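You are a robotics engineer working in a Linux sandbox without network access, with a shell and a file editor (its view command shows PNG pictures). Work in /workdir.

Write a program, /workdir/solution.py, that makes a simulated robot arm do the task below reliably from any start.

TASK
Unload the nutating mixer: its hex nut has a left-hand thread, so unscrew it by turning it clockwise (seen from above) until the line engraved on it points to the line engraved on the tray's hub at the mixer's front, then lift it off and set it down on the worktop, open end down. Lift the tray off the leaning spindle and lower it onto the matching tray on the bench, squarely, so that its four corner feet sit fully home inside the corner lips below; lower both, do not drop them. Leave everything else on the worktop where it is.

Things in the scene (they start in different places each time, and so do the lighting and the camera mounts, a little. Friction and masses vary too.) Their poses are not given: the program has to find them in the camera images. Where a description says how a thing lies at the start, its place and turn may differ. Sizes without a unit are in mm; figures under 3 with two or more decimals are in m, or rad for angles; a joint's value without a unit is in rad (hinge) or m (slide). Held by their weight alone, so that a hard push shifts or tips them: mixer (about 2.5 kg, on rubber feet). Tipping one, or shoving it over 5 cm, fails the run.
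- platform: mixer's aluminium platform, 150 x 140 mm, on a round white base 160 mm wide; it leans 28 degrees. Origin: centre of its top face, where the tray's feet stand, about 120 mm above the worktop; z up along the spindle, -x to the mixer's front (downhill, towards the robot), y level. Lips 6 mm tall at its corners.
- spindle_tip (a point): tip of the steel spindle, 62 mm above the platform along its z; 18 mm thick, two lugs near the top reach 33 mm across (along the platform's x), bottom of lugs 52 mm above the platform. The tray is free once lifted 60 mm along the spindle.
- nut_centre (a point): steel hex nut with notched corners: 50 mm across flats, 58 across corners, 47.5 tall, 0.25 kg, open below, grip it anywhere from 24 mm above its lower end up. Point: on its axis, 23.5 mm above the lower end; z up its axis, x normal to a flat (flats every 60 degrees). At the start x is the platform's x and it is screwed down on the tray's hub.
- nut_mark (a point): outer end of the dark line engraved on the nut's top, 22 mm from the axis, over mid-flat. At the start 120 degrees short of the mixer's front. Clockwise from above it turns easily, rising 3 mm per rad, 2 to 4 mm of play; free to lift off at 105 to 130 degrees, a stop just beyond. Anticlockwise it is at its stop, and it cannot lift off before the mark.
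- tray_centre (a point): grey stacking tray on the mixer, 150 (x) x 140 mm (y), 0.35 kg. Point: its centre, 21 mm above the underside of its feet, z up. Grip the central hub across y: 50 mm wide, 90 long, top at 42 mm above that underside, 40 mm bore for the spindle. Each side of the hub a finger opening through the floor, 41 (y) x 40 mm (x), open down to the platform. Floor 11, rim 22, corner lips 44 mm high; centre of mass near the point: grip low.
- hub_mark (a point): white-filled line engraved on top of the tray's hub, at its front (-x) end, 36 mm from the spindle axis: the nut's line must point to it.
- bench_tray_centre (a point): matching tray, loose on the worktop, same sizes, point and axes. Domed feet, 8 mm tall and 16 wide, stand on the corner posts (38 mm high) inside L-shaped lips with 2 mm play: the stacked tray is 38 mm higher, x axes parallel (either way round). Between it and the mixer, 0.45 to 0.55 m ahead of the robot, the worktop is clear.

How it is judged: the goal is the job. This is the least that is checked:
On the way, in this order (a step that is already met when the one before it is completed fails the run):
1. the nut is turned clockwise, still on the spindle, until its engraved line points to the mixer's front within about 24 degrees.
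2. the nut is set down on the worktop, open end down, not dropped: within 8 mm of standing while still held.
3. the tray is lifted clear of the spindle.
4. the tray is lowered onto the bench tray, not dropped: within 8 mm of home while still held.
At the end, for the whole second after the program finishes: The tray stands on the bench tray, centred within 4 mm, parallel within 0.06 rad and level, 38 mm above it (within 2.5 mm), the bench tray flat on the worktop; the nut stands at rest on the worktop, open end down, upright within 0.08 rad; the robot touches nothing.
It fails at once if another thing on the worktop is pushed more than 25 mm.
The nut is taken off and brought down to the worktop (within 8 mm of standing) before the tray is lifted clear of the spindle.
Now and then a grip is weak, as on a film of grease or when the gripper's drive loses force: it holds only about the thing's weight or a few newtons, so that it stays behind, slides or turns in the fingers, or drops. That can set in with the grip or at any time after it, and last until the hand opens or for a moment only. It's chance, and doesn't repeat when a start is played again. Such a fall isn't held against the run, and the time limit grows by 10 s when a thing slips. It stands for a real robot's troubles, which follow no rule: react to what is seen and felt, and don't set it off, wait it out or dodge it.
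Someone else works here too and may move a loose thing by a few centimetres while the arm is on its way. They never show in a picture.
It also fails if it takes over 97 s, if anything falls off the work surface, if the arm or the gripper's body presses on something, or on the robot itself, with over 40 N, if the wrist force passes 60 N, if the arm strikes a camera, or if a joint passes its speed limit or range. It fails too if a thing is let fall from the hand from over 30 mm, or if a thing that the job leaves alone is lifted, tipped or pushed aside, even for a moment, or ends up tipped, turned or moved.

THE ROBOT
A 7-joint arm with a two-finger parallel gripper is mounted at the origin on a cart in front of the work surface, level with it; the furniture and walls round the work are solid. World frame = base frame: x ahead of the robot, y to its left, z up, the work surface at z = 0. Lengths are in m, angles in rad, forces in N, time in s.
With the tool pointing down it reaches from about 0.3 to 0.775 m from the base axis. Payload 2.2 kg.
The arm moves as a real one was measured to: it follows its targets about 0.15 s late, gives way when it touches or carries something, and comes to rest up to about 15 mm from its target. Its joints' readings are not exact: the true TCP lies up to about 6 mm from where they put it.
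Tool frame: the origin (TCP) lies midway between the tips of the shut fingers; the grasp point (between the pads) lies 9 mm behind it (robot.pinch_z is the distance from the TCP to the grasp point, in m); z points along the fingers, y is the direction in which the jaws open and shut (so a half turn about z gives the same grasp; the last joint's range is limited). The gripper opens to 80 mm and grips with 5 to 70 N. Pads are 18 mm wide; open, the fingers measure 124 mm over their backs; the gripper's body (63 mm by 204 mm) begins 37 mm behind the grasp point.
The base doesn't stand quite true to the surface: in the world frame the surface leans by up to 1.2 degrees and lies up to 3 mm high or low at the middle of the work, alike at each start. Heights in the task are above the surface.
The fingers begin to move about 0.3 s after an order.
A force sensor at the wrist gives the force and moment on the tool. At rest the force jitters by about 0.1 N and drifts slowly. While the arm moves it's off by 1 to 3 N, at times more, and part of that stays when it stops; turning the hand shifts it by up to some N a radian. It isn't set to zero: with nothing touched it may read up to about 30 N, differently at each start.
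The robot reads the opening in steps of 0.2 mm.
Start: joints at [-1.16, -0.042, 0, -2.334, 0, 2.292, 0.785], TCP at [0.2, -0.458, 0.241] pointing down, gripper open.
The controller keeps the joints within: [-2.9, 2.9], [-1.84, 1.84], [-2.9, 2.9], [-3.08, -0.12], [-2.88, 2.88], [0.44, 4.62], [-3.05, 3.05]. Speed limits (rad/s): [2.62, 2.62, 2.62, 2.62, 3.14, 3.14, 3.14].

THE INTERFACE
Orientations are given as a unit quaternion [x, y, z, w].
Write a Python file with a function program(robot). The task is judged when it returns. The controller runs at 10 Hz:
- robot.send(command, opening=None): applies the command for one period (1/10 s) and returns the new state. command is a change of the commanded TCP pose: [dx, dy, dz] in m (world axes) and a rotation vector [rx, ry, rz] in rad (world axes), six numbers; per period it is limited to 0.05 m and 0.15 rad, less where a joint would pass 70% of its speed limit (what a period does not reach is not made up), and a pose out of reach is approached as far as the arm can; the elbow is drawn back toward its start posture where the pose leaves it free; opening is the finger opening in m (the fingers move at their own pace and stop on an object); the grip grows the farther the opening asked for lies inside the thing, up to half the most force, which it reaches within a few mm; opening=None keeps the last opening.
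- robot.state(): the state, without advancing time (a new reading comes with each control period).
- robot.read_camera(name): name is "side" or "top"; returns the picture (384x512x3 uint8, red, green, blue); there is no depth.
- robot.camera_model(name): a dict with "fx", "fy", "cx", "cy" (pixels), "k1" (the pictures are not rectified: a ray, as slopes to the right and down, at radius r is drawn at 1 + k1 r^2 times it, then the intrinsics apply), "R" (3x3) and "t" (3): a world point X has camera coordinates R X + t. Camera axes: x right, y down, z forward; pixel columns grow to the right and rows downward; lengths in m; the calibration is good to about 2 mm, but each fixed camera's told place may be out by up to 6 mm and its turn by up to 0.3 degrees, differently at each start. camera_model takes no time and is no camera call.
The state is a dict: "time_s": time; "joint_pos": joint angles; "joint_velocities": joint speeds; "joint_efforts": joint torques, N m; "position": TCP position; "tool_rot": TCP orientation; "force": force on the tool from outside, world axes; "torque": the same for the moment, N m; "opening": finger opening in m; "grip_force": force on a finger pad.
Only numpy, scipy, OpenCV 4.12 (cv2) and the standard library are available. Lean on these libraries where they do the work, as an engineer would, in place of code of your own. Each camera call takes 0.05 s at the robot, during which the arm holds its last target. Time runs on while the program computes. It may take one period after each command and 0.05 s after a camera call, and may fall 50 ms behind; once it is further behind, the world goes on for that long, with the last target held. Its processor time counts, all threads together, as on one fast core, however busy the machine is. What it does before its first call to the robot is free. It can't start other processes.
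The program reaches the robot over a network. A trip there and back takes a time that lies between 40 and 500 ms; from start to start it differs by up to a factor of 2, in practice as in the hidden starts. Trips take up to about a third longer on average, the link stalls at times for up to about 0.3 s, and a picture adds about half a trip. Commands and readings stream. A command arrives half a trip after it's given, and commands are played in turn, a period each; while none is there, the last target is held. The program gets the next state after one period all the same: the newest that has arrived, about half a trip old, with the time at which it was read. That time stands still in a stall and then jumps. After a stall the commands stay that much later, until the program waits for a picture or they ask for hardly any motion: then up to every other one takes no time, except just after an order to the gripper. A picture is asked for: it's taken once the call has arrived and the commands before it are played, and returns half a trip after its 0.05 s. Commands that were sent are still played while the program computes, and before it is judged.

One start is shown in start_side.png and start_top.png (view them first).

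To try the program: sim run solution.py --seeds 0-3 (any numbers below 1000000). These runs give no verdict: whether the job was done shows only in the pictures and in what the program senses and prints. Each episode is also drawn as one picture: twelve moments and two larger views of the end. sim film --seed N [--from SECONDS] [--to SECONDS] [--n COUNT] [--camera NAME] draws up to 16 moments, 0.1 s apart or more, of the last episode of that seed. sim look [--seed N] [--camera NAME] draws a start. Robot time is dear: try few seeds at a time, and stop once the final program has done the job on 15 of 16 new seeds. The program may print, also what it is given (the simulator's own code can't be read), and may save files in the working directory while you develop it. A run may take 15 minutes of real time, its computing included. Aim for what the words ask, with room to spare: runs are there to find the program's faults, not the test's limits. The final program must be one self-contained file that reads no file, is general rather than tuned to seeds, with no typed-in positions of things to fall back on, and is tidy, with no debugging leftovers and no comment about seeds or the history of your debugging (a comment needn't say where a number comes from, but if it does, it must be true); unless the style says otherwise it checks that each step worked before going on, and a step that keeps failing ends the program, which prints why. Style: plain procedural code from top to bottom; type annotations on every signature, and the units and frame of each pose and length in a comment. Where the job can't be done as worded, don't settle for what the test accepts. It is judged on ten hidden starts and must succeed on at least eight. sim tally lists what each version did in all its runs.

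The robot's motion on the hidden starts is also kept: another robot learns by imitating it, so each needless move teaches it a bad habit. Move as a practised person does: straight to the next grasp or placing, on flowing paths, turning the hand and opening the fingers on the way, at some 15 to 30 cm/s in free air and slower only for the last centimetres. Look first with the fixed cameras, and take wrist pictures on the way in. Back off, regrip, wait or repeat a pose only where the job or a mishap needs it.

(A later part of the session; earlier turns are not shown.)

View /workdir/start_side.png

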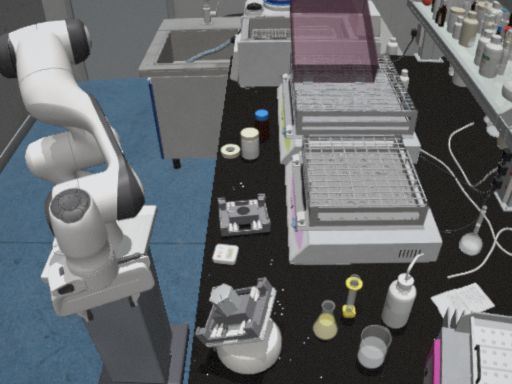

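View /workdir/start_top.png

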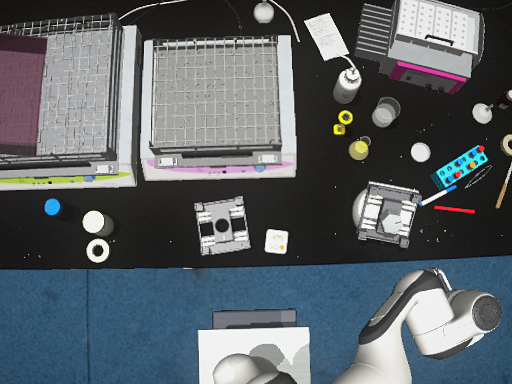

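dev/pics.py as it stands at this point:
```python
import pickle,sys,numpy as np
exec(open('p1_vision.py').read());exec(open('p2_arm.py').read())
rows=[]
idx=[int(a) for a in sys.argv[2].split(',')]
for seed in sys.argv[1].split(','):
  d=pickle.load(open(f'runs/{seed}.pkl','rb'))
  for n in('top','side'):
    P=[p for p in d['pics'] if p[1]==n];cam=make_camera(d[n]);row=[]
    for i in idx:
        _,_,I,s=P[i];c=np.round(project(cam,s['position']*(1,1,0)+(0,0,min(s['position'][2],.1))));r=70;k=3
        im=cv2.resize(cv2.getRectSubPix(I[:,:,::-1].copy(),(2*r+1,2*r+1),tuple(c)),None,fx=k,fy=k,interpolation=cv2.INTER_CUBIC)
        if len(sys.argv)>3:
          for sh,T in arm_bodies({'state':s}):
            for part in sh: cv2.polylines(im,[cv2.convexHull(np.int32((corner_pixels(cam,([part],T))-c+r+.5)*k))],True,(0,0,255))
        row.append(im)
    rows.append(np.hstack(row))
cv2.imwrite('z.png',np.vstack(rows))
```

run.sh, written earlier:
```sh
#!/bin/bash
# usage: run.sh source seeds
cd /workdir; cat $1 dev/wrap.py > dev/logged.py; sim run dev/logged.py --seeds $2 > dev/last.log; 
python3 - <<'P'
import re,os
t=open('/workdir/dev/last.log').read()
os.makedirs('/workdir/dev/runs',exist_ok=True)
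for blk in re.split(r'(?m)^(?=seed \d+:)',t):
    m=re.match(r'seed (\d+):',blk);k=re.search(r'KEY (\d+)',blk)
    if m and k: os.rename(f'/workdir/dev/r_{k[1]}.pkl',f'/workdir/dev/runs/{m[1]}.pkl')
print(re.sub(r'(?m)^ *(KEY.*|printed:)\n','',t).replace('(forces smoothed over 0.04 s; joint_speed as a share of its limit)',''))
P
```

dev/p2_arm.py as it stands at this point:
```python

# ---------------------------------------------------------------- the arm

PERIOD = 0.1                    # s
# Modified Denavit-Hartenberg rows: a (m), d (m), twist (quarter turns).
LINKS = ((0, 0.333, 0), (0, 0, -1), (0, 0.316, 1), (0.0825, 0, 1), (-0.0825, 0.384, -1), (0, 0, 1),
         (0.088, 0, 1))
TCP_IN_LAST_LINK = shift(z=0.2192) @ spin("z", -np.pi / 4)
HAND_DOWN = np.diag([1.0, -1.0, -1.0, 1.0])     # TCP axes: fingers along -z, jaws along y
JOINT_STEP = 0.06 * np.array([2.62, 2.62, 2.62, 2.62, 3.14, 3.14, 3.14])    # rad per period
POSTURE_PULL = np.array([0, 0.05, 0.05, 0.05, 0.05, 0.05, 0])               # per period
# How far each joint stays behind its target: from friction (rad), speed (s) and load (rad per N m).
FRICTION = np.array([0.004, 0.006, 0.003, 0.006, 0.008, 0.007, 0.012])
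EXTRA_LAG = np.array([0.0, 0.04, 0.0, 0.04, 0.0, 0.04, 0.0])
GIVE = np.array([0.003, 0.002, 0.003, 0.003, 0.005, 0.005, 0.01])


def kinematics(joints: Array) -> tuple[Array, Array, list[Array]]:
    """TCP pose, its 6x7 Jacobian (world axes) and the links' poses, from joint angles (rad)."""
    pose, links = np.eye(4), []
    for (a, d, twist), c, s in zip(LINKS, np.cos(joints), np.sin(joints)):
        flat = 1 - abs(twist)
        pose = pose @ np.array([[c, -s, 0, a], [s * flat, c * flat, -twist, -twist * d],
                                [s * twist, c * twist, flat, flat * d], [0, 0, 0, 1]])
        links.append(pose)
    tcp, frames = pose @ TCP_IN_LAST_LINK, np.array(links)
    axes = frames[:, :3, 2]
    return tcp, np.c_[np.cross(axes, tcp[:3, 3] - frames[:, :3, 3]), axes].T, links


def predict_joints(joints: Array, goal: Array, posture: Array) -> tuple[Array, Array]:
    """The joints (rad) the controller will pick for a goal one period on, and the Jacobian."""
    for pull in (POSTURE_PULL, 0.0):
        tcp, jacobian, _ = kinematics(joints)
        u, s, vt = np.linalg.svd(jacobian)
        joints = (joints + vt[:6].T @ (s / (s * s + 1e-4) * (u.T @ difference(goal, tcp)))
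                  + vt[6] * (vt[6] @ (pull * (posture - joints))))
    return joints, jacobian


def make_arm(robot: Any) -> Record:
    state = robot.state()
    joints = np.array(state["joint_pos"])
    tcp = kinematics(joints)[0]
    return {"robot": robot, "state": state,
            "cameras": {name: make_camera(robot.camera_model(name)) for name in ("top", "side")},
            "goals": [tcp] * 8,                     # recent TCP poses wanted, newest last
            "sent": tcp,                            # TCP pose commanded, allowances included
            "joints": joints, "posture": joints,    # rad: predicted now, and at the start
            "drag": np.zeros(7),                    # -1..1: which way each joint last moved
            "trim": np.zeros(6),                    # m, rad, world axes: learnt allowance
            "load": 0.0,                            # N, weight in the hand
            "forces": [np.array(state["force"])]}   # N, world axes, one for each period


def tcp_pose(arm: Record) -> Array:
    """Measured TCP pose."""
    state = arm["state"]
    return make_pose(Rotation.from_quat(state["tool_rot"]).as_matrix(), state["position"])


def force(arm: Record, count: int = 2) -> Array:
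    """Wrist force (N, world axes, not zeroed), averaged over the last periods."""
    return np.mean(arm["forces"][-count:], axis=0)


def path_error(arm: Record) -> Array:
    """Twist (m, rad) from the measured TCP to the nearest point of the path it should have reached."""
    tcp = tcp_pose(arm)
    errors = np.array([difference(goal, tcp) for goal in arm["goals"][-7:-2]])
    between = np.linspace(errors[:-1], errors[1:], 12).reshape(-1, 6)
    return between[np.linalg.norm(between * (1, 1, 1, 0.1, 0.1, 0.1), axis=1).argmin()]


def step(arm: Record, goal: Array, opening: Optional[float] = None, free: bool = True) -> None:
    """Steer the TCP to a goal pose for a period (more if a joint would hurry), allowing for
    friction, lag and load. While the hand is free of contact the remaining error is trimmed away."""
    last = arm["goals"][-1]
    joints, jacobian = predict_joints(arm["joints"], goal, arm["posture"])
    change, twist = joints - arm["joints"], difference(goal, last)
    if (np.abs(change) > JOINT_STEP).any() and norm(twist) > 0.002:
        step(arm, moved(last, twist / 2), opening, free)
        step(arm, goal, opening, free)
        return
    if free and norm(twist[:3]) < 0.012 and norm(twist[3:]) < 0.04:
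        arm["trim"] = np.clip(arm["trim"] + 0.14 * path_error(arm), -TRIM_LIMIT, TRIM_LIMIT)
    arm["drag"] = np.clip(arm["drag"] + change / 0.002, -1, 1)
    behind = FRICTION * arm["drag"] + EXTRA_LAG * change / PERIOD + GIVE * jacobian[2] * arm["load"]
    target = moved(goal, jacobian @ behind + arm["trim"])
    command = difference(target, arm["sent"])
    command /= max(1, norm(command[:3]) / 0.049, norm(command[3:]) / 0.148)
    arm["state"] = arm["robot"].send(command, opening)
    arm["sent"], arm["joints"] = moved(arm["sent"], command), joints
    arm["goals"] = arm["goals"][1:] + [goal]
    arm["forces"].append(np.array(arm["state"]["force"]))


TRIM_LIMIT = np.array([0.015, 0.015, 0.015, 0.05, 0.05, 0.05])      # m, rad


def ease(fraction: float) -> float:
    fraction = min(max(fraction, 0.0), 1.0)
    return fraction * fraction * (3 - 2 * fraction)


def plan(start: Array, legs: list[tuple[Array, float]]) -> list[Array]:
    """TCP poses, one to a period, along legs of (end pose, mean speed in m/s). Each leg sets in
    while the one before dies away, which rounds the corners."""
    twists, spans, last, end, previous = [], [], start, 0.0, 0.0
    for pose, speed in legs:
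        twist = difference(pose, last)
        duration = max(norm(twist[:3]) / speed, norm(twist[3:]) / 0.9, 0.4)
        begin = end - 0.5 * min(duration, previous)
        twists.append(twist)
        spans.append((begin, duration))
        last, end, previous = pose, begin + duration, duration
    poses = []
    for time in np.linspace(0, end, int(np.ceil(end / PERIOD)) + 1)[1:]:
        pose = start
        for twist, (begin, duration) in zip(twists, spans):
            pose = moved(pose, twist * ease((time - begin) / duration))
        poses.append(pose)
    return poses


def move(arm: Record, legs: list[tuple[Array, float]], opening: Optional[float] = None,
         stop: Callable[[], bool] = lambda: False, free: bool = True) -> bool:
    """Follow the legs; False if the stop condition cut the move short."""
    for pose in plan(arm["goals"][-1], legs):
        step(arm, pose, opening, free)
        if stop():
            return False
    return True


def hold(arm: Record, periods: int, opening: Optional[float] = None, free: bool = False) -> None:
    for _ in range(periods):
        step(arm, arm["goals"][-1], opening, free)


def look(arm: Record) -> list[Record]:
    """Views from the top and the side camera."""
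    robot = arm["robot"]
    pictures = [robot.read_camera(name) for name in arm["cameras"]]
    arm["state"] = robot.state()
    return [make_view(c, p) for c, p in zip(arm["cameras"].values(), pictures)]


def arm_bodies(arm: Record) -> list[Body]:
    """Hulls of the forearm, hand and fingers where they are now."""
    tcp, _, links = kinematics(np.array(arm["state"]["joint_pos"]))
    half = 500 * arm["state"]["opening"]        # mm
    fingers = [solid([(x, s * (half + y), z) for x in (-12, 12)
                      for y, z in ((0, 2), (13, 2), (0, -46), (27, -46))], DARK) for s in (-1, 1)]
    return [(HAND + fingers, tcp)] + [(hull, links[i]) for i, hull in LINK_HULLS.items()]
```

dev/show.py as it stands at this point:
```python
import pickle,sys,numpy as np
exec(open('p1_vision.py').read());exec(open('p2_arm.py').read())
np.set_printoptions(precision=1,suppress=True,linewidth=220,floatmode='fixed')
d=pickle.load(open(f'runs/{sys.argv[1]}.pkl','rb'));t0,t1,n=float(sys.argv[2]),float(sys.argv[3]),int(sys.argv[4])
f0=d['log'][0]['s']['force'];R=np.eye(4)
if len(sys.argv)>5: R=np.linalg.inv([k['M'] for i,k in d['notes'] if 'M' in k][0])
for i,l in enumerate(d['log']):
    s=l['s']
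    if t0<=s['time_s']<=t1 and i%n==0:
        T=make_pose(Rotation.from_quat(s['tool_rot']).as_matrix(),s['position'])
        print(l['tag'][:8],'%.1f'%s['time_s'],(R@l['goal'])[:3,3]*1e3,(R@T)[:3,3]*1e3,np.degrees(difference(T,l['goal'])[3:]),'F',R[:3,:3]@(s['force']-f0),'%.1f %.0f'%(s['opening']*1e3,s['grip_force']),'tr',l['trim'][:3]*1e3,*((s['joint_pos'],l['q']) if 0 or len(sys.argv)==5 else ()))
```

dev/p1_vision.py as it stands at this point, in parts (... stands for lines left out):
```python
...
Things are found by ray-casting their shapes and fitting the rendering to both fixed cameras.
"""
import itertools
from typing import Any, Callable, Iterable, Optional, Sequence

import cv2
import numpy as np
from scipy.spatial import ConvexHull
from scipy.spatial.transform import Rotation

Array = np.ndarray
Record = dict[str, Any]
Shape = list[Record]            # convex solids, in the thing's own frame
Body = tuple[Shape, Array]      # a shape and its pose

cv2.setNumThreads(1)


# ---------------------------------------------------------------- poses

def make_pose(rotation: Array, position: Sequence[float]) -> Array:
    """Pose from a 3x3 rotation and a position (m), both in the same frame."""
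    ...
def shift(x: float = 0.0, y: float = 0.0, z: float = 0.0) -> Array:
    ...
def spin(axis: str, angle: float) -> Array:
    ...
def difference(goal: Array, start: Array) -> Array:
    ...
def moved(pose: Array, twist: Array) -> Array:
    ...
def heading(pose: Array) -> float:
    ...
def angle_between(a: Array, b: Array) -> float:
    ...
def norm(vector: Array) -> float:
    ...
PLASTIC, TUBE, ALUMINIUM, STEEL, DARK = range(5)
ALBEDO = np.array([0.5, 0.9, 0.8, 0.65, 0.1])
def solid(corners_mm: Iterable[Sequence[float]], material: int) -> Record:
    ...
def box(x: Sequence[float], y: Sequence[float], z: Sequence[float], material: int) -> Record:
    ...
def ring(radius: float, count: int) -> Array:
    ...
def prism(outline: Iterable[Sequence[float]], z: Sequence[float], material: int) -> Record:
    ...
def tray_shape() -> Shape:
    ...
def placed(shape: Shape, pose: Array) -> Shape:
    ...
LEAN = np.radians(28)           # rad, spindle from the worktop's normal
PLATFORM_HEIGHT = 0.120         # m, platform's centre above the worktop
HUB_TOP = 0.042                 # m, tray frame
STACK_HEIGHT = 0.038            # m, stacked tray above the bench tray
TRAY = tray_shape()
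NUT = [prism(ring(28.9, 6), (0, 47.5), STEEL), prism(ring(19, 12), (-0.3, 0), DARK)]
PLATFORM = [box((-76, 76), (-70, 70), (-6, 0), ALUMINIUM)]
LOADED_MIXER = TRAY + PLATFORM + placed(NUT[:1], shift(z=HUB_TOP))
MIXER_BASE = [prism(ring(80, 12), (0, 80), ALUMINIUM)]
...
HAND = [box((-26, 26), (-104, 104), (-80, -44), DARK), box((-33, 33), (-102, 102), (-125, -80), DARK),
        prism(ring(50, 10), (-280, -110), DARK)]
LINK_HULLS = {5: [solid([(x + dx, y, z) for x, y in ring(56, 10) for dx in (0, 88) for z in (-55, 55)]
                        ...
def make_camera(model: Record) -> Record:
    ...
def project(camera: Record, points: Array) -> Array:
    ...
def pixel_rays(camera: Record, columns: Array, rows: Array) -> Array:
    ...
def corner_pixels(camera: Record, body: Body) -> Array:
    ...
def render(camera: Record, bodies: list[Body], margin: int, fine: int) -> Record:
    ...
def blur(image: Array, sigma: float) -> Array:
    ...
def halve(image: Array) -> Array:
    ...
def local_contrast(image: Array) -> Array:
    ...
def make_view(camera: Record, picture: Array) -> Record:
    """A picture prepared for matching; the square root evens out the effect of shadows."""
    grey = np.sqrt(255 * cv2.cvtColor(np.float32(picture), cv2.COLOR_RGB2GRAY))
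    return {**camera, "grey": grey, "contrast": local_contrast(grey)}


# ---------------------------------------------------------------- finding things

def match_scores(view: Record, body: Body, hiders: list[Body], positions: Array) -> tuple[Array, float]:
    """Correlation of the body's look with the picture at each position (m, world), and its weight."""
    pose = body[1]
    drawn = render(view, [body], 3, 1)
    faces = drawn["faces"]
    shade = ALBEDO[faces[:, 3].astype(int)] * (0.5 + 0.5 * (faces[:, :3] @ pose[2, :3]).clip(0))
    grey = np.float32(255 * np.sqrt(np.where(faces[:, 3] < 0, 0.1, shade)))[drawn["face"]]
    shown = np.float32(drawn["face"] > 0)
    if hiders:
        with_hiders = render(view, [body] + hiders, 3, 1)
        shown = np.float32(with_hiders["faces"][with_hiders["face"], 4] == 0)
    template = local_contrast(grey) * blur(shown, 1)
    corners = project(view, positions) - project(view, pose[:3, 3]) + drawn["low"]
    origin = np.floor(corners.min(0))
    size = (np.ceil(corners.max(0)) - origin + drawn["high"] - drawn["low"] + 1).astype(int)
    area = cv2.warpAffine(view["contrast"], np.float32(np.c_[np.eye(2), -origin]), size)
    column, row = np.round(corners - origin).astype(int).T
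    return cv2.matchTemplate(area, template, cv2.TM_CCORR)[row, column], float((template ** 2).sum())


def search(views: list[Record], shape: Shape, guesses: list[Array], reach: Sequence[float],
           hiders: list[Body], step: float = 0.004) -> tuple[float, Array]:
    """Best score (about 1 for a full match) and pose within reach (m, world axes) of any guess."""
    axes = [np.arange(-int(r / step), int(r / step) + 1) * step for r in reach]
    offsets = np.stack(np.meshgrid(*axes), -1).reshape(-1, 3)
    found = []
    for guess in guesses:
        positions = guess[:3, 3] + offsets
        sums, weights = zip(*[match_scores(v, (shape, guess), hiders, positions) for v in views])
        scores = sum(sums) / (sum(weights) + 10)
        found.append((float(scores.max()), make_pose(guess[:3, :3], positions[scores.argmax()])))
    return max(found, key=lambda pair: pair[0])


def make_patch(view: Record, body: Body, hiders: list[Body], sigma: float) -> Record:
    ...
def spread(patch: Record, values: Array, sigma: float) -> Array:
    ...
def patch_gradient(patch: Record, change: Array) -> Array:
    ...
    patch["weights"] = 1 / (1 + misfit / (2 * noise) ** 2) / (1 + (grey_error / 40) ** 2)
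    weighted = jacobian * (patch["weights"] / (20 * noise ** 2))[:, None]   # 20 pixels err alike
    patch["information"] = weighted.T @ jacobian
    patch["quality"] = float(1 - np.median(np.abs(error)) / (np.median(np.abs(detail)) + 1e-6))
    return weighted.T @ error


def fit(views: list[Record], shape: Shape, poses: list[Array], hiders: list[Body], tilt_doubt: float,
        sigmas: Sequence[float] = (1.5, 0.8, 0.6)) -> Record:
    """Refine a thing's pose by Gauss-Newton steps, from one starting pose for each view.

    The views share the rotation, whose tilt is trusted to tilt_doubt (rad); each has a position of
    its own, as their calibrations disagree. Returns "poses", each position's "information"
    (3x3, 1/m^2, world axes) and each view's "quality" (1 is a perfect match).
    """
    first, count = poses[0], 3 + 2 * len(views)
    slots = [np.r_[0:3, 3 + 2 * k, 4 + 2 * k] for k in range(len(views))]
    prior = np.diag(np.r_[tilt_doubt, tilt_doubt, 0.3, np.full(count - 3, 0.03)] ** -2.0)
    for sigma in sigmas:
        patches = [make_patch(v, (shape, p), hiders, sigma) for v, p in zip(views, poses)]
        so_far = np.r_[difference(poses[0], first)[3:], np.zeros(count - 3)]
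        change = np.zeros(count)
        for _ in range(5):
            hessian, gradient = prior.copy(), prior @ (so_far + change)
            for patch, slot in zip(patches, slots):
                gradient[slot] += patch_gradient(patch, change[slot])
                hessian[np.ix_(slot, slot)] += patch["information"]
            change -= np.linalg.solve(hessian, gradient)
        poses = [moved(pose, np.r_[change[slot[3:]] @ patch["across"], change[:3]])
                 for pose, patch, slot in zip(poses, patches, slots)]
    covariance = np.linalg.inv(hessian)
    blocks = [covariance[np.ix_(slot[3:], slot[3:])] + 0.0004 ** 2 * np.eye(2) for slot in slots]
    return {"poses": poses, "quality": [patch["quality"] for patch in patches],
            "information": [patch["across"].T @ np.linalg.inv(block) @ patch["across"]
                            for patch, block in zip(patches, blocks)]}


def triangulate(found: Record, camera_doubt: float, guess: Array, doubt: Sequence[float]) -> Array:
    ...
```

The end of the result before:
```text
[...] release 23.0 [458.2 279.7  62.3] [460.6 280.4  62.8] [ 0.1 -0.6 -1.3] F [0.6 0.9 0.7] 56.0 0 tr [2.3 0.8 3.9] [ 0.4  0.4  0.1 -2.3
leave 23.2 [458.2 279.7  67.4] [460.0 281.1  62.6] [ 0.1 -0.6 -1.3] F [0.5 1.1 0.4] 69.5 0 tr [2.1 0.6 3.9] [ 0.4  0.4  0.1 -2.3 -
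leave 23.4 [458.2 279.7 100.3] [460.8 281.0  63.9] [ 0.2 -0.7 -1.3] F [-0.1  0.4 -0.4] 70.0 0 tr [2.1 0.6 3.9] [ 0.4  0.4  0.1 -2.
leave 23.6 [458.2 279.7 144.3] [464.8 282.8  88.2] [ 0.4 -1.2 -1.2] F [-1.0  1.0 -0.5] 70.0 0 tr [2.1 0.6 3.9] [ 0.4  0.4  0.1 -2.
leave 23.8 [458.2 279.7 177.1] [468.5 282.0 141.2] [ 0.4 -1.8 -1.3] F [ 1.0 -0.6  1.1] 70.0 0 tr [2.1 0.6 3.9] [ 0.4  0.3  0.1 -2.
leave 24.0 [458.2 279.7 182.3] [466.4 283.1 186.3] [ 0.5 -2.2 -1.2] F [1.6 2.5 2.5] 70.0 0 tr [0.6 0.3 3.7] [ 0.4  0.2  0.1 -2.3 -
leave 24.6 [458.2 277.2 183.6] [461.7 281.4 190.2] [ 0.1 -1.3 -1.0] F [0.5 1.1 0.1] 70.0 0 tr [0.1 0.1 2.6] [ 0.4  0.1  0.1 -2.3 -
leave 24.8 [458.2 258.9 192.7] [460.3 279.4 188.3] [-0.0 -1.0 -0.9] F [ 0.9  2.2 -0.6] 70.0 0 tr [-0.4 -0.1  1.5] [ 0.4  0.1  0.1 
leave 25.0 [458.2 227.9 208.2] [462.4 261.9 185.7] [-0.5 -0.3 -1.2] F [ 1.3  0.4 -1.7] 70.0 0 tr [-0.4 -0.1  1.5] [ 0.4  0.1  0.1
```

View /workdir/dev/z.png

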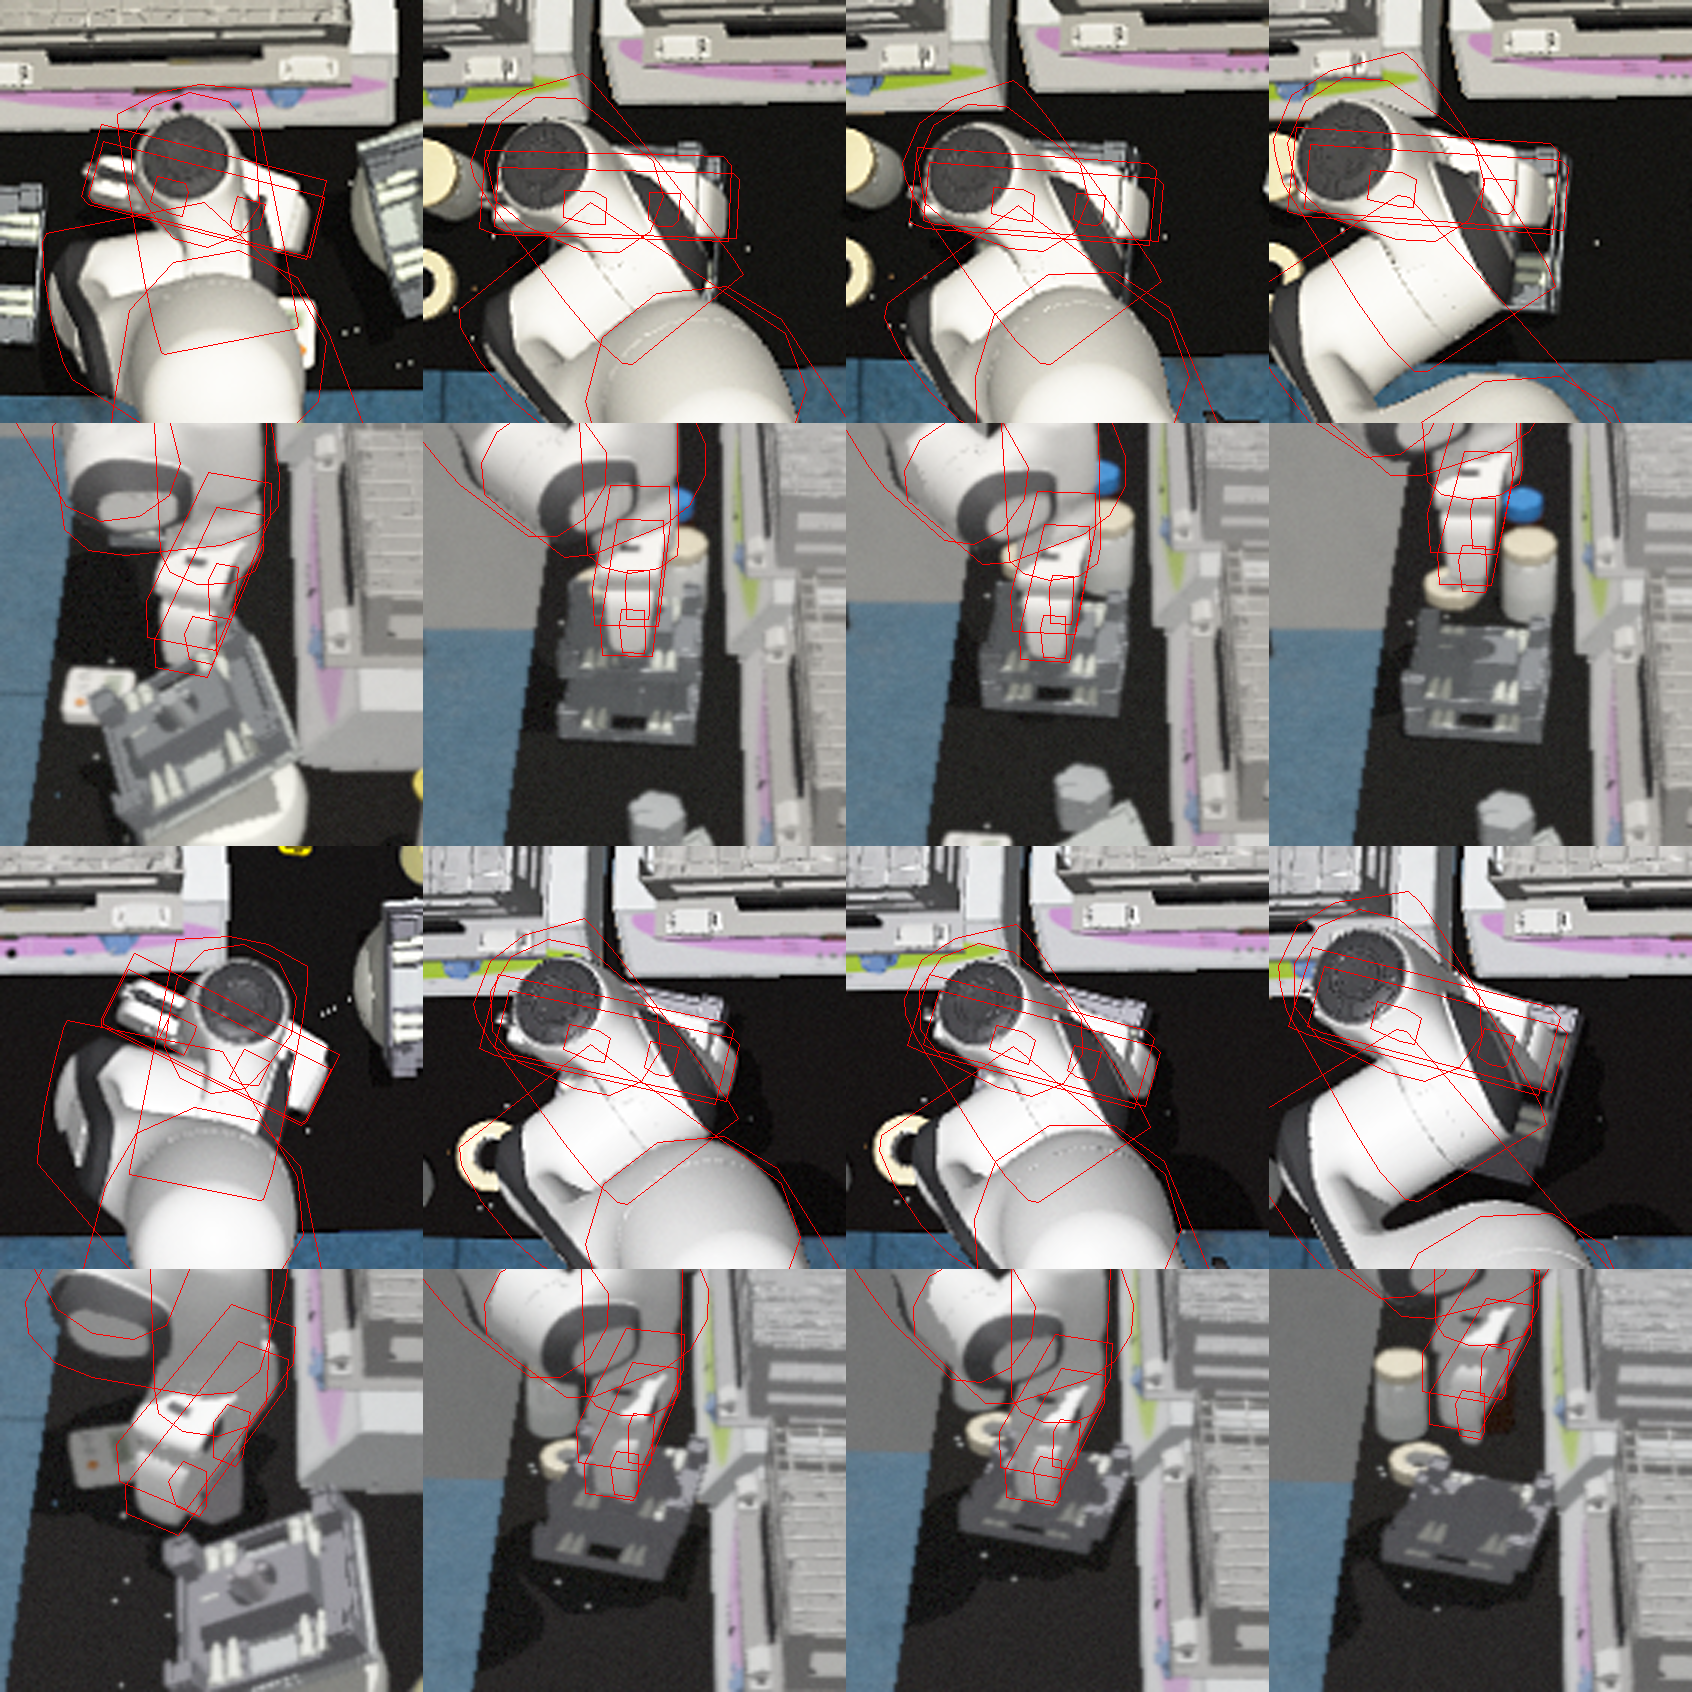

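```bash
cd /workdir/dev; python3 show.py 3 15 21 2 | cut -c1-110; python3 pics.py 1,3 1,3
```

View /workdir/dev/z.png

```text
grip 15.1 [ 545.7 -352.8  135.4] [ 549.0 -353.4  136.4] [ 0.0 -0.1  0.0] F [-8.0  9.7  6.9] 53.4 5 tr [ 6.8 -1
lift 15.3 [ 545.5 -352.7  136.1] [ 549.6 -351.3  136.5] [ 0.1 -0.1  0.2] F [-4.3  4.0  3.4] 49.8 35 tr [ 6.3 -
lift 15.5 [ 544.6 -352.5  140.2] [ 549.8 -351.3  136.9] [ 0.3 -0.3  0.1] F [-2.3  3.5 -1.1] 49.8 35 tr [ 5.2 -
lift 15.7 [ 541.8 -352.3  148.6] [ 550.2 -351.8  138.9] [ 0.4 -0.6  0.1] F [ 0.3  1.6 -3.8] 49.8 35 tr [ 3.9 -
lift 15.9 [ 531.4 -352.8  170.7] [ 549.9 -355.9  145.5] [-0.2 -1.0  0.2] F [-0.2  0.1 -5.1] 49.8 35 tr [ 3.2 -
lift 16.1 [ 517.9 -352.7  196.6] [ 543.7 -360.7  160.5] [-1.1 -1.3  0.3] F [-3.3  3.0 -9.3] 49.8 35 tr [ 3.2 -
lift 16.3 [ 506.3 -339.7  217.6] [ 528.9 -362.6  188.9] [-1.6 -2.1  0.5] F [-0.6 -1.0 -3.4] 49.8 35 tr [ 3.2 -
lift 16.5 [ 502.1 -311.9  223.5] [ 518.6 -354.5  218.6] [-1.7 -3.4  1.2] F [-2.1 -1.5 -2.3] 49.8 35 tr [ 3.2 -
lift 16.7 [ 501.1 -271.9  222.3] [ 510.6 -325.5  226.2] [-1.2 -3.7  2.2] F [-0.7 -2.6 -1.4] 49.8 35 tr [ 3.2 -
lift 16.9 [ 499.9 -222.3  220.7] [ 510.0 -285.3  222.1] [-0.3 -3.7  3.2] F [-1.1  1.3 -5.0] 49.8 35 tr [ 3.2 -
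lift 17.1 [ 498.6 -165.6  218.9] [ 509.7 -235.2  218.9] [-0.1 -3.8  3.7] F [ 0.9 -0.3 -2.3] 49.8 35 tr [ 3.2 -
lift 17.3 [ 497.2 -104.1  217.0] [ 508.0 -177.7  217.9] [-0.0 -3.9  4.0] F [ 0.4 -1.5 -6.1] 49.8 35 tr [ 3.2 -
lift 17.5 [495.7 -40.1 215.0] [ 505.1 -114.9  215.2] [-0.2 -4.0  4.1] F [-0.5 -0.2 -6.2] 49.8 35 tr [ 3.2 -3.0
lift 17.7 [494.2  23.9 212.9] [503.7 -50.6 213.2] [-0.5 -4.7  4.1] F [ 2.6  1.1 -2.6] 49.8 35 tr [ 3.2 -3.0  2
lift 17.9 [492.7  85.5 211.0] [501.5  13.7 214.1] [-0.5 -5.2  4.0] F [-1.9  0.7 -5.6] 49.8 35 tr [ 3.2 -3.0  2
lift 18.1 [491.4 142.5 209.2] [494.5  75.5 213.7] [-0.6 -4.9  3.8] F [-1.7 -1.1 -5.7] 49.8 35 tr [ 3.2 -3.0  2
lift 18.3 [490.2 192.4 207.6] [491.7 132.8 213.9] [-0.5 -4.8  3.4] F [ 0.2  2.3 -1.7] 49.8 35 tr [ 3.2 -3.0  2
lift 18.5 [489.2 232.9 206.3] [490.6 181.8 211.9] [-0.2 -4.4  3.0] F [ 2.2  0.6 -2.8] 49.8 35 tr [ 3.2 -3.0  2
lift 18.7 [488.6 261.6 204.0] [489.6 226.7 209.7] [ 0.2 -3.6  2.4] F [-0.6  1.5 -6.0] 49.8 35 tr [ 3.2 -3.0  2
lift 18.9 [488.2 276.1 172.5] [490.2 255.5 207.3] [ 0.3 -2.7  1.6] F [ 1.0  0.9 -3.2] 49.8 35 tr [ 3.2 -3.0  2
lift 19.1 [488.2 277.4 127.4] [486.6 271.4 186.4] [-0.0 -1.1  1.0] F [-0.4  1.0 -2.0] 49.8 35 tr [ 3.2 -3.0  2
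lift 19.3 [488.2 277.4 104.3] [481.7 273.5 132.5] [-0.5  0.8  0.7] F [ 0.4 -1.0 -6.0] 49.8 35 tr [ 3.9 -2.6  2
hover 19.5 [488.2 277.4 104.3] [482.4 272.3  94.6] [-0.2  1.0  0.6] F [ 0.1 -1.3 -7.6] 49.8 35 tr [ 5.7 -1.4  
lower 20.3 [488.4 277.5 102.9] [495.4 278.0 107.1] [-0.2 -1.3  0.9] F [-0.3  0.0 -3.7] 49.8 35 tr [ 5.5 -0.8  
lower 20.5 [489.5 278.7  94.6] [495.5 277.7 106.8] [-0.2 -1.5  1.0] F [-0.4 -0.1 -3.7] 49.8 35 tr [ 3.5 -1.0  
lower 20.7 [490.9 280.1  84.6] [493.3 277.3 101.7] [-0.3 -1.2  0.7] F [-0.4 -0.7 -3.5] 49.8 35 tr [ 1.6 -1.0  
lower 20.9 [491.6 280.8  79.7] [490.1 277.3  90.4] [-0.4 -0.3  0.2] F [ 0.0  0.2 -3.4] 49.8 35 tr [ 0.6 -0.8
```

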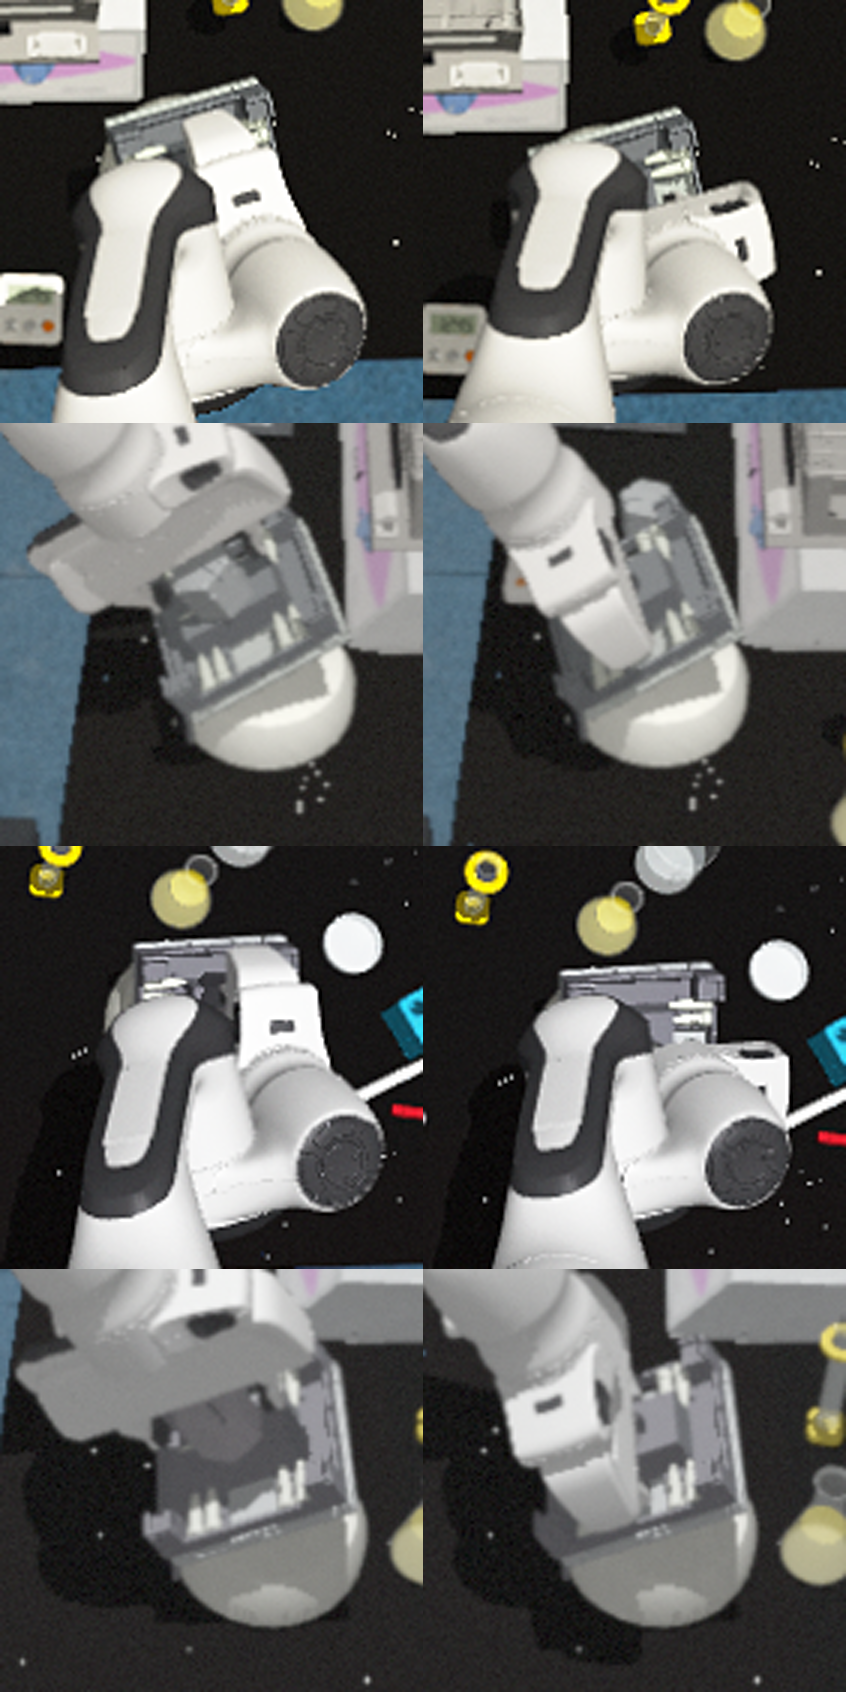

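```bash
cd /workdir/dev; python3 - <<'E'
s=open('p2_arm.py').read()
a=s.index('def ease(');b=s.index('def move(')
s=s[:a]+'''def plan(start: Array, legs: list[Leg]) -> list[Array]:
    """TCP poses, one to a period, along straight legs; smoothing in time rounds corners and ends."""
    corners, times = [start], [0.0]
    for pose, speed in legs:
        twist = difference(pose, corners[-1])
        corners.append(pose)
        times.append(times[-1] + max(norm(twist[:3]) / speed, norm(twist[3:]) / TURN_SPEED, 0.01))
    corners = np.array(corners)
    ticks = np.arange(1 - len(SMOOTHING), times[-1] / PERIOD + len(SMOOTHING) - 1) + 1
    ticks = np.clip(ticks * PERIOD, 0, times[-1])
    straight = np.tile(np.eye(4), (len(ticks), 1, 1))
    straight[:, :3, :3] = Slerp(times, Rotation.from_matrix(corners[:, :3, :3]))(ticks).as_matrix()
    straight[:, :3, 3] = make_interp_spline(times, corners[:, :3, 3], k=1)(ticks)
    smooth = np.lib.stride_tricks.sliding_window_view(straight, len(SMOOTHING), axis=0) @ SMOOTHING
    return [make_pose(Rotation.from_matrix(p[:3, :3]).as_matrix(), p[:3, 3]) for p in smooth]


'''+s[b:]
s=s.replace("legs: list[tuple[Array, float]]","legs: list[Leg]")
s=s.replace("TRIM_LIMIT = np.array([0.015, 0.015, 0.015, 0.05, 0.05, 0.05])      # m, rad\n\n\n","")
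s=s.replace("\n\ndef kinematics",'''TRIM_LIMIT = np.array([0.015, 0.015, 0.015, 0.05, 0.05, 0.05])              # m, rad
TURN_SPEED = 1.25                                                           # rad/s
SMOOTHING = np.array([1, 2, 3, 3, 2, 1]) / 12                               # over six periods


def kinematics''',1)
s=s.replace('''def look(arm: Record) -> list[Record]:
    """Views from the top and the side camera."""
    robot = arm["robot"]
    pictures = [robot.read_camera(name) for name in arm["cameras"]]
    arm["state"] = robot.state()
    return [make_view(c, p) for c, p in zip(arm["cameras"].values(), pictures)]''','''def look(arm: Record, names: Sequence[str] = ("top", "side")) -> list[Record]:
    pictures = [arm["robot"].read_camera(name) for name in names]
    arm["state"] = arm["robot"].state()
    return [make_view(arm["cameras"][name], picture) for name, picture in zip(names, pictures)]''')
s=s.replace("if free and norm(twist[:3]) < 0.012 and norm(twist[3:]) < 0.04:",'''recent = difference(goal, arm["goals"][-6])
    if free and norm(recent[:3]) < 0.06 and norm(recent[3:]) < 0.15:''')
open('p2_arm.py','w').write(s)
s=open('p1_vision.py').read()
s=s.replace("from scipy.spatial import ConvexHull\nfrom scipy.spatial.transform import Rotation","from scipy.interpolate import make_interp_spline\nfrom scipy.spatial import ConvexHull\nfrom scipy.spatial.transform import Rotation, Slerp")
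s=s.replace("# a shape and its pose\n","# a shape and its pose\nLeg = tuple[Array, float]       # a TCP pose and the speed (m/s) at which to go there\n")
s=s.replace("hiders: list[Body], tilt_doubt: float,\n        sigmas","hiders: list[Body],\n        turn_doubt: Sequence[float], sigmas").replace("np.r_[tilt_doubt, tilt_doubt, 0.3, ","np.r_[turn_doubt, ")
s=s.replace('''The views share the rotation, whose tilt is trusted to tilt_doubt (rad); each has a position of
    its own, as their calibrations disagree. Returns "poses", each position's "information"
    (3x3, 1/m^2, world axes) and each view's "quality" (1 is a perfect match).''','''The views share the rotation, trusted at first to turn_doubt (rad) about each world axis; each
    has a position of its own, as their calibrations disagree. Returns for each view its "poses",
    the position's "information" (3x3, 1/m^2, world axes) and the "quality" (1 is a perfect match).''')
open('p1_vision.py','w').write(s)
E
cat > p3_v1.py <<'E'
FAST,MID,SLOW=0.27,0.14,0.06
def grip(arm):
    for i in range(15):
        hold(arm,1,0.04)
        if arm['state']['grip_force']>20: break
def release(arm):
    arm['load']=0;t=tcp_pose(arm);step(arm,make_pose(arm['goals'][-1][:3,:3],t[:3,3]),.07,False)
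    while arm['state']['opening']<.053: hold(arm,1)
def program(robot):
    arm=make_arm(robot);views=look(arm)
    F={}
    for name,shape,tilt,z in (('b',TRAY,0,0),('m',LOADED_MIXER,LEAN,.12)):
        s,T=search(views[:1],shape,[shift(.5,y,z)@spin('z',a)@spin('y',-tilt) for a in np.radians(np.arange(-30,31,10)) for y in (-.3,0,.3)],(.16,.16,0),[])
        s,T2=search(views[1:],shape,[T],(.016,0,.02),[],.002)
        F[name]=fit(views,shape,[T,T2],[],(.03,.03,.3))
    n=(F['b']['poses'][0][:3,2]+(F['m']['poses'][0]@spin('y',LEAN))[:3,2])/2
    sl=n[:2]*min(1,.021/norm(n[:2]));top=moved(shift(.5),np.r_[0,0,0,-sl[1],sl[0],0])
    def on(x,y,yaw): return make_pose((top@spin('z',yaw))[:3,:3],(x,y,-sl@(x-.5,y)))
    P={}
    for name,z in (('b',0),('m',.12)):
        T=F[name]['poses'][0];g=shift(z=z)@on(T[0,3],T[1,3],0)
        T=triangulate(F[name],.004,g[:3,3],(1,1,.003))
        P[name]=make_pose(on(0,0,heading(T))[:3,:3],T[:3,3])
    M=P['m']@spin('y',-LEAN);B=P['b'];note(M=M,B=B,F=F)
    for c,p in zip(arm['cameras'].values(),F['b']['poses']):
        o=B[:3,3]-p[:3,3];c['eye']=c['eye']+o;c['t']=-c['R']@c['eye']
    G=lambda h,a:M@shift(z=h)@spin('z',a-np.pi/2)@HAND_DOWN
    S=arm['goals'][-1]
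    def legs(a):
        e=G(.15,a);yaw=a-np.pi/2+heading(M);mid=(S[:3,3]+e[:3,3])/2;r=(norm(S[:2,3])+norm(e[:2,3]))/2;mid[:2]*=max(1,.9*r/norm(mid[:2]))
        via=make_pose((spin('z',heading(M))@spin('y',-LEAN/2)@spin('z',(yaw+heading(S))/2-heading(M))@HAND_DOWN)[:3,:3],mid)
        return [(via,FAST),(e,FAST),(G(.1,a),MID),(G(.067,a),SLOW)]
    q=arm['joints']
    for p in plan(S,legs(np.pi*2/3)): q=predict_joints(q,p,arm['posture'])[0]
    a=np.pi*2/3+np.pi/3*max(-1,np.ceil((q[6]-.55)/(np.pi/3)))
    note(tag='approach');move(arm,legs(a),.08);note(tag='grip');grip(arm);zero=force(arm)
    note(tag='turn');c0=(np.linalg.inv(M)@tcp_pose(arm))[:3,3].copy();c=c0.copy();A=[];b=[]
    N=17;u=np.convolve(np.clip(np.arange(-4,N+6)/N,0,1),SMOOTHING,'valid')*np.radians(120)
    for ui in u:
        L=np.linalg.inv(M)@tcp_pose(arm);c[:2]=c0[:2]+.6*(L[:2,3]-c0[:2]);A.append(L[:2,1]);b.append(L[:2,1]@L[:2,3])
        arm['load']=2.45*ui/u[-1]
        step(arm,M@shift(c[0],c[1],c0[2]+.003*ui)@spin('z',a-ui-np.pi/2)@HAND_DOWN,free=False)
    ax=np.linalg.lstsq(np.array(A),np.array(b),rcond=None)[0];print('axis',ax*1e3,'c0',c0*1e3,np.degrees(a),'q7',arm['joints'][6])
    M=M@shift(*ax);g=arm['goals'][-1];along=((np.linalg.inv(tcp_pose(arm))@M)[0,3])
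    side=np.sign(B[1,3]-M[1,3]);dist=abs(B[1,3]-M[1,3]);y=M[1,3]+side*max(.205,dist-.19)
    D=on(.495,y,0)@shift(z=.025)@HAND_DOWN
    up=g@shift(z=-.06);over=D.copy();over[2,3]=.12
    via=moved(up,difference(over,up)*min(1,.16/abs(y-M[1,3])));via[2,3]=up[2,3]
    def touched(z,n): return lambda: arm['state']['position'][2]<z and force(arm,1)[2]-zero[2]>n
    note(tag='carry');r=move(arm,[(g@shift(z=-.012),.03),(up,MID),(via,FAST),(over,FAST),(shift(z=.016)@D,.2),(shift(z=-.025)@D,.03)],stop=touched(D[2,3]+.014,3.5))
    note(tag='release');release(arm);t=tcp_pose(arm);print('nut touch',r,(t-D)[:3,3]*1e3,'along',along*1e3);N=t@shift(x=along,z=.025)@HAND_DOWN;note(N=N,t=t)
    g=arm['goals'][-1];over=g.copy();over[2,3]=.12;e=G(.12,np.pi/2);via=moved(e,difference(over,e)*min(1,.16/abs(y-M[1,3])));via[2,3]=e[2,3]
    note(tag='totray');move(arm,[(over,FAST),(via,FAST),(e,FAST),(G(.06,np.pi/2),MID),(G(.023,np.pi/2),SLOW)],.07)
    note(tag='grip');hold(arm,1,.04);zero=force(arm);views=look(arm);hid=arm_bodies(arm)+[(TRAY+PLATFORM,M)]
    N0=on(N[0,3],N[1,3],heading(N)+np.pi/6);N0[2,3]=on(N[0,3],N[1,3],0)[2,3]-on(B[0,3],B[1,3],0)[2,3]+B[2,3]
    s,T=search(views[:1],NUT,[N0],(.02,.02,0),hid,.002);f=fit(views,NUT,[T,T],hid,(.001,.001,.1));T=triangulate(f,.001,N0[:3,3],(1,1,.002))
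    bias=N[:3,3]-T[:3,3];print('nut',round(s,2),np.array(f['quality'])*100,'bias',bias*1e3)
    grip(arm)
    g=tcp_pose(arm);print('tray grip',(np.linalg.inv(M)@g)[:3,3]*1e3);held=np.linalg.inv(g)@M;held[1,3]=0;held[:3,:3]=HAND_DOWN[:3,:3]
    arm['load']=3.4;g=make_pose(arm['goals'][-1][:3,:3],g[:3,3])
    home=shift(*bias[:2])@B@shift(z=.038)@np.linalg.inv(held);up=g@shift(z=-.095);hover=shift(z=.07)@home
    via=moved(up,difference(hover,up)*min(1,.2/dist));via[2,3]=up[2,3]
    note(tag='lift');move(arm,[(g@shift(z=-.016),.025),(g@shift(z=-.06),.1),(up,MID),(via,FAST),(shift(z=.02)@hover,FAST),(hover,.1)])
    note(tag='hover');hold(arm,1,free=True);views=look(arm,['side']);note(held=held,bias=bias)
    T=shift(*-bias[:2])@tcp_pose(arm)@held;hid=arm_bodies(arm)
    s,st=search(views,TRAY,[T],(.012,0,.014),hid,.002)
    f=fit(views,TRAY,[st],hid,(.005,.05,.015),(1,.6,.6))
    T2=triangulate(f,.0,T[:3,3],(.006,.001,.006));print('held',round(s,2),round(f['quality'][0],2),'corr',difference(T2,T)*1e3)
    s,st=search(views,TRAY,[B],(.05,.05,0),hid+[(TRAY,T2)],.002);f=fit(views,TRAY,[st],hid+[(TRAY,T2)],(.005,.005,.1),(1,.6));B2=triangulate(f,0,B[:3,3],(1,1,.0001))
    print('bench',round(s,2),round(f['quality'][0],2),difference(B2,B)*1e3)
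    if norm(difference(B2,B)[:3])>.006: B=B2
    t=tcp_pose(arm);home=moved(t,np.zeros(6));rel=np.linalg.inv(T2)@make_pose(t[:3,:3],T2[:3,3]+(t[:3,3]-(t@held)[:3,3]));home=shift(*((t@held)[:3,3]-T2[:3,3]))@B@shift(z=.038)@rel
    note(tag='lower',home=home);print(move(arm,[(shift(z=.045)@home,.1),(shift(z=.016)@home,.07),(shift(z=-.025)@home,.02)],stop=touched(home[2,3]+.02,5)),difference(tcp_pose(arm),home)*1e3)
    note(tag='release');hold(arm,2);print(difference(tcp_pose(arm),home)*1e3,force(arm)-zero);release(arm)
    g=arm['goals'][-1];note(tag='leave');move(arm,[(shift(z=.05)@g,MID),(shift(y=-side*.2,z=.16)@g,FAST)]);views=look(arm);hid=arm_bodies(arm)
    T=B@shift(z=.038);f=fit(views,TRAY,[T,T],hid,(.1,.1,.1));T2=triangulate(f,0,T[:3,3],(1,1,1));print('final',np.array(f['quality'])*100,difference(T2,make_pose(F['b']['poses'][0][:3,:3],T[:3,3]))*1e3)
E
sed -i 's/if free and norm(recent/if free and norm(recent/' p2_arm.py; cat p1_vision.py p2_arm.py p3_v1.py > v1.py; ./run.sh dev/v1.py 0-3
```

```text
seed 0: ran (26.53 s, 1.01 s of it while the program computed)
  peaks : {'wrist_N': 14.06, 'joint_speed': 0.55}
    axis [ 5.  -0.1] c0 [ 1.6  1.4 67.6] 239.99999999999997 q7 1.8293975963672966
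    nut touch False [1.6 0.7 3.8] along -3.493909002293072
    nut 1.09 [92.9 89.8] bias [-1.4 -1.6  3.5]
    tray grip [ 1.3  1.1 24.4]
    held 0.39 0.67 corr [-6.4 -0.1 -4.1  2.3 23.  -3.6]
    bench 0.69 0.84 [-0.  -0.4 -0.  -1.1  2.   3.9]
    False [ 0.9  0.8 -0.8  9.6 -4.9  3.7]
    [ 0.9  0.8 -1.   8.4 -4.5  3.7] [-3.9  1.6  9.9]
    final [79.5 81.3] [  0.6   1.2  -1.3 -12.1   2.9  -0.9]
seed 1: ran (26.12 s, 0.48 s of it while the program computed)
  peaks : {'wrist_N': 13.16, 'joint_speed': 0.55}
    axis [ 3.8 -5.6] c0 [-0.5 -2.5 68.4] 59.99999999999999 q7 1.8616070042263368
    nut touch False [ 0.8  2.6 -0.8] along 3.452771959957662
    nut 1.08 [93.5 84.6] bias [-0.3 -4.8  0.4]
    tray grip [ 1.5 -1.9 23.9]
    held 0.6 0.39 corr [-6.6  0.   0.6  0.8 24.6  6.4]
    bench 0.65 0.79 [ 1.4 -0.5 -0.   0.8  0.3 -6. ]
    False [ 0.9 -0.1 -1.  -7.9 -7.  -7.8]
    [ 0.9 -0.1 -1.3 -6.6 -6.1 -8.1] [-3.3 -2.8 10. ]
    final [80.6 74.3] [ 2.8  0.2 -0.1 -0.3  5.8 -0.2]
seed 2: ran (28.02 s, 0.78 s of it while the program computed)
  peaks : {'wrist_N': 13.15, 'joint_speed': 0.49}; upsets: ['bench_tray was moved 19 mm at 11.3 s']
    axis [ 3.3 -1.2] c0 [ 1.1  0.  67.7] 239.99999999999997 q7 1.9026499247817221
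    nut touch False [2.8 1.  3.9] along -4.087974806501693
    nut 1.06 [93.2 84.5] bias [-4.2 -4.9  2.8]
    tray grip [ 1.3  0.5 24.4]
    held 0.6 0.69 corr [ -4.   -0.   -1.3  -0.1 -12.9  11.8]
    bench 0.76 0.83 [16.5 -9.8 -0.  -0.5 -1.2  2.5]
    False [ 1.7 -0.6  2.  -1.9 -5.  -2.2]
    [ 1.9 -0.6  1.7 -2.7 -5.  -2.7] [-3.3  2.4  9.8]
    final [61.5 69.1] [ 2.3  1.8 -1.   1.6  1.8  3.3]
seed 3: ran (27.31 s, 0.57 s of it while the program computed)
  peaks : {'wrist_N': 11.75, 'joint_speed': 0.38}; upsets: ['bench_tray was moved 25 mm at 9.4 s']
    axis [ 3.7 -1.6] c0 [ 2.2 -0.4 67.7] 59.99999999999999 q7 2.0792153644778915
    nut touch False [ 3.1 -2.   0.1] along -1.0920939328994683
    nut 1.1 [93.6  0. ] bias [0.  4.6 0.6]
    tray grip [ 2.5  0.4 24. ]
    held 0.42 0.45 corr [-5.4  0.   0.4  0.1 16.7 -2.6]
    bench 0.5 0.86 [-12.5  20.4   0.   -1.3   0.9  -0.3]
    False [ 0.7  0.3  0.9 -5.  -4.8 -8.8]
    [  0.8   0.6   0.7  -3.5  -5.4 -11.1] [-3.1 -2.1  6.9]
    final [76.9 74.5] [ 3.1  2.1 -0.7 -1.7  0.2  0.6]
seed 0 drawn, picture: /workdir/pics/film_23_0.png
seed 1 drawn, picture: /workdir/pics/film_23_1.png
seed 2 drawn, picture: /workdir/pics/film_23_2.png
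seed 3 drawn, picture: /workdir/pics/film_23_3.png
4 run
```

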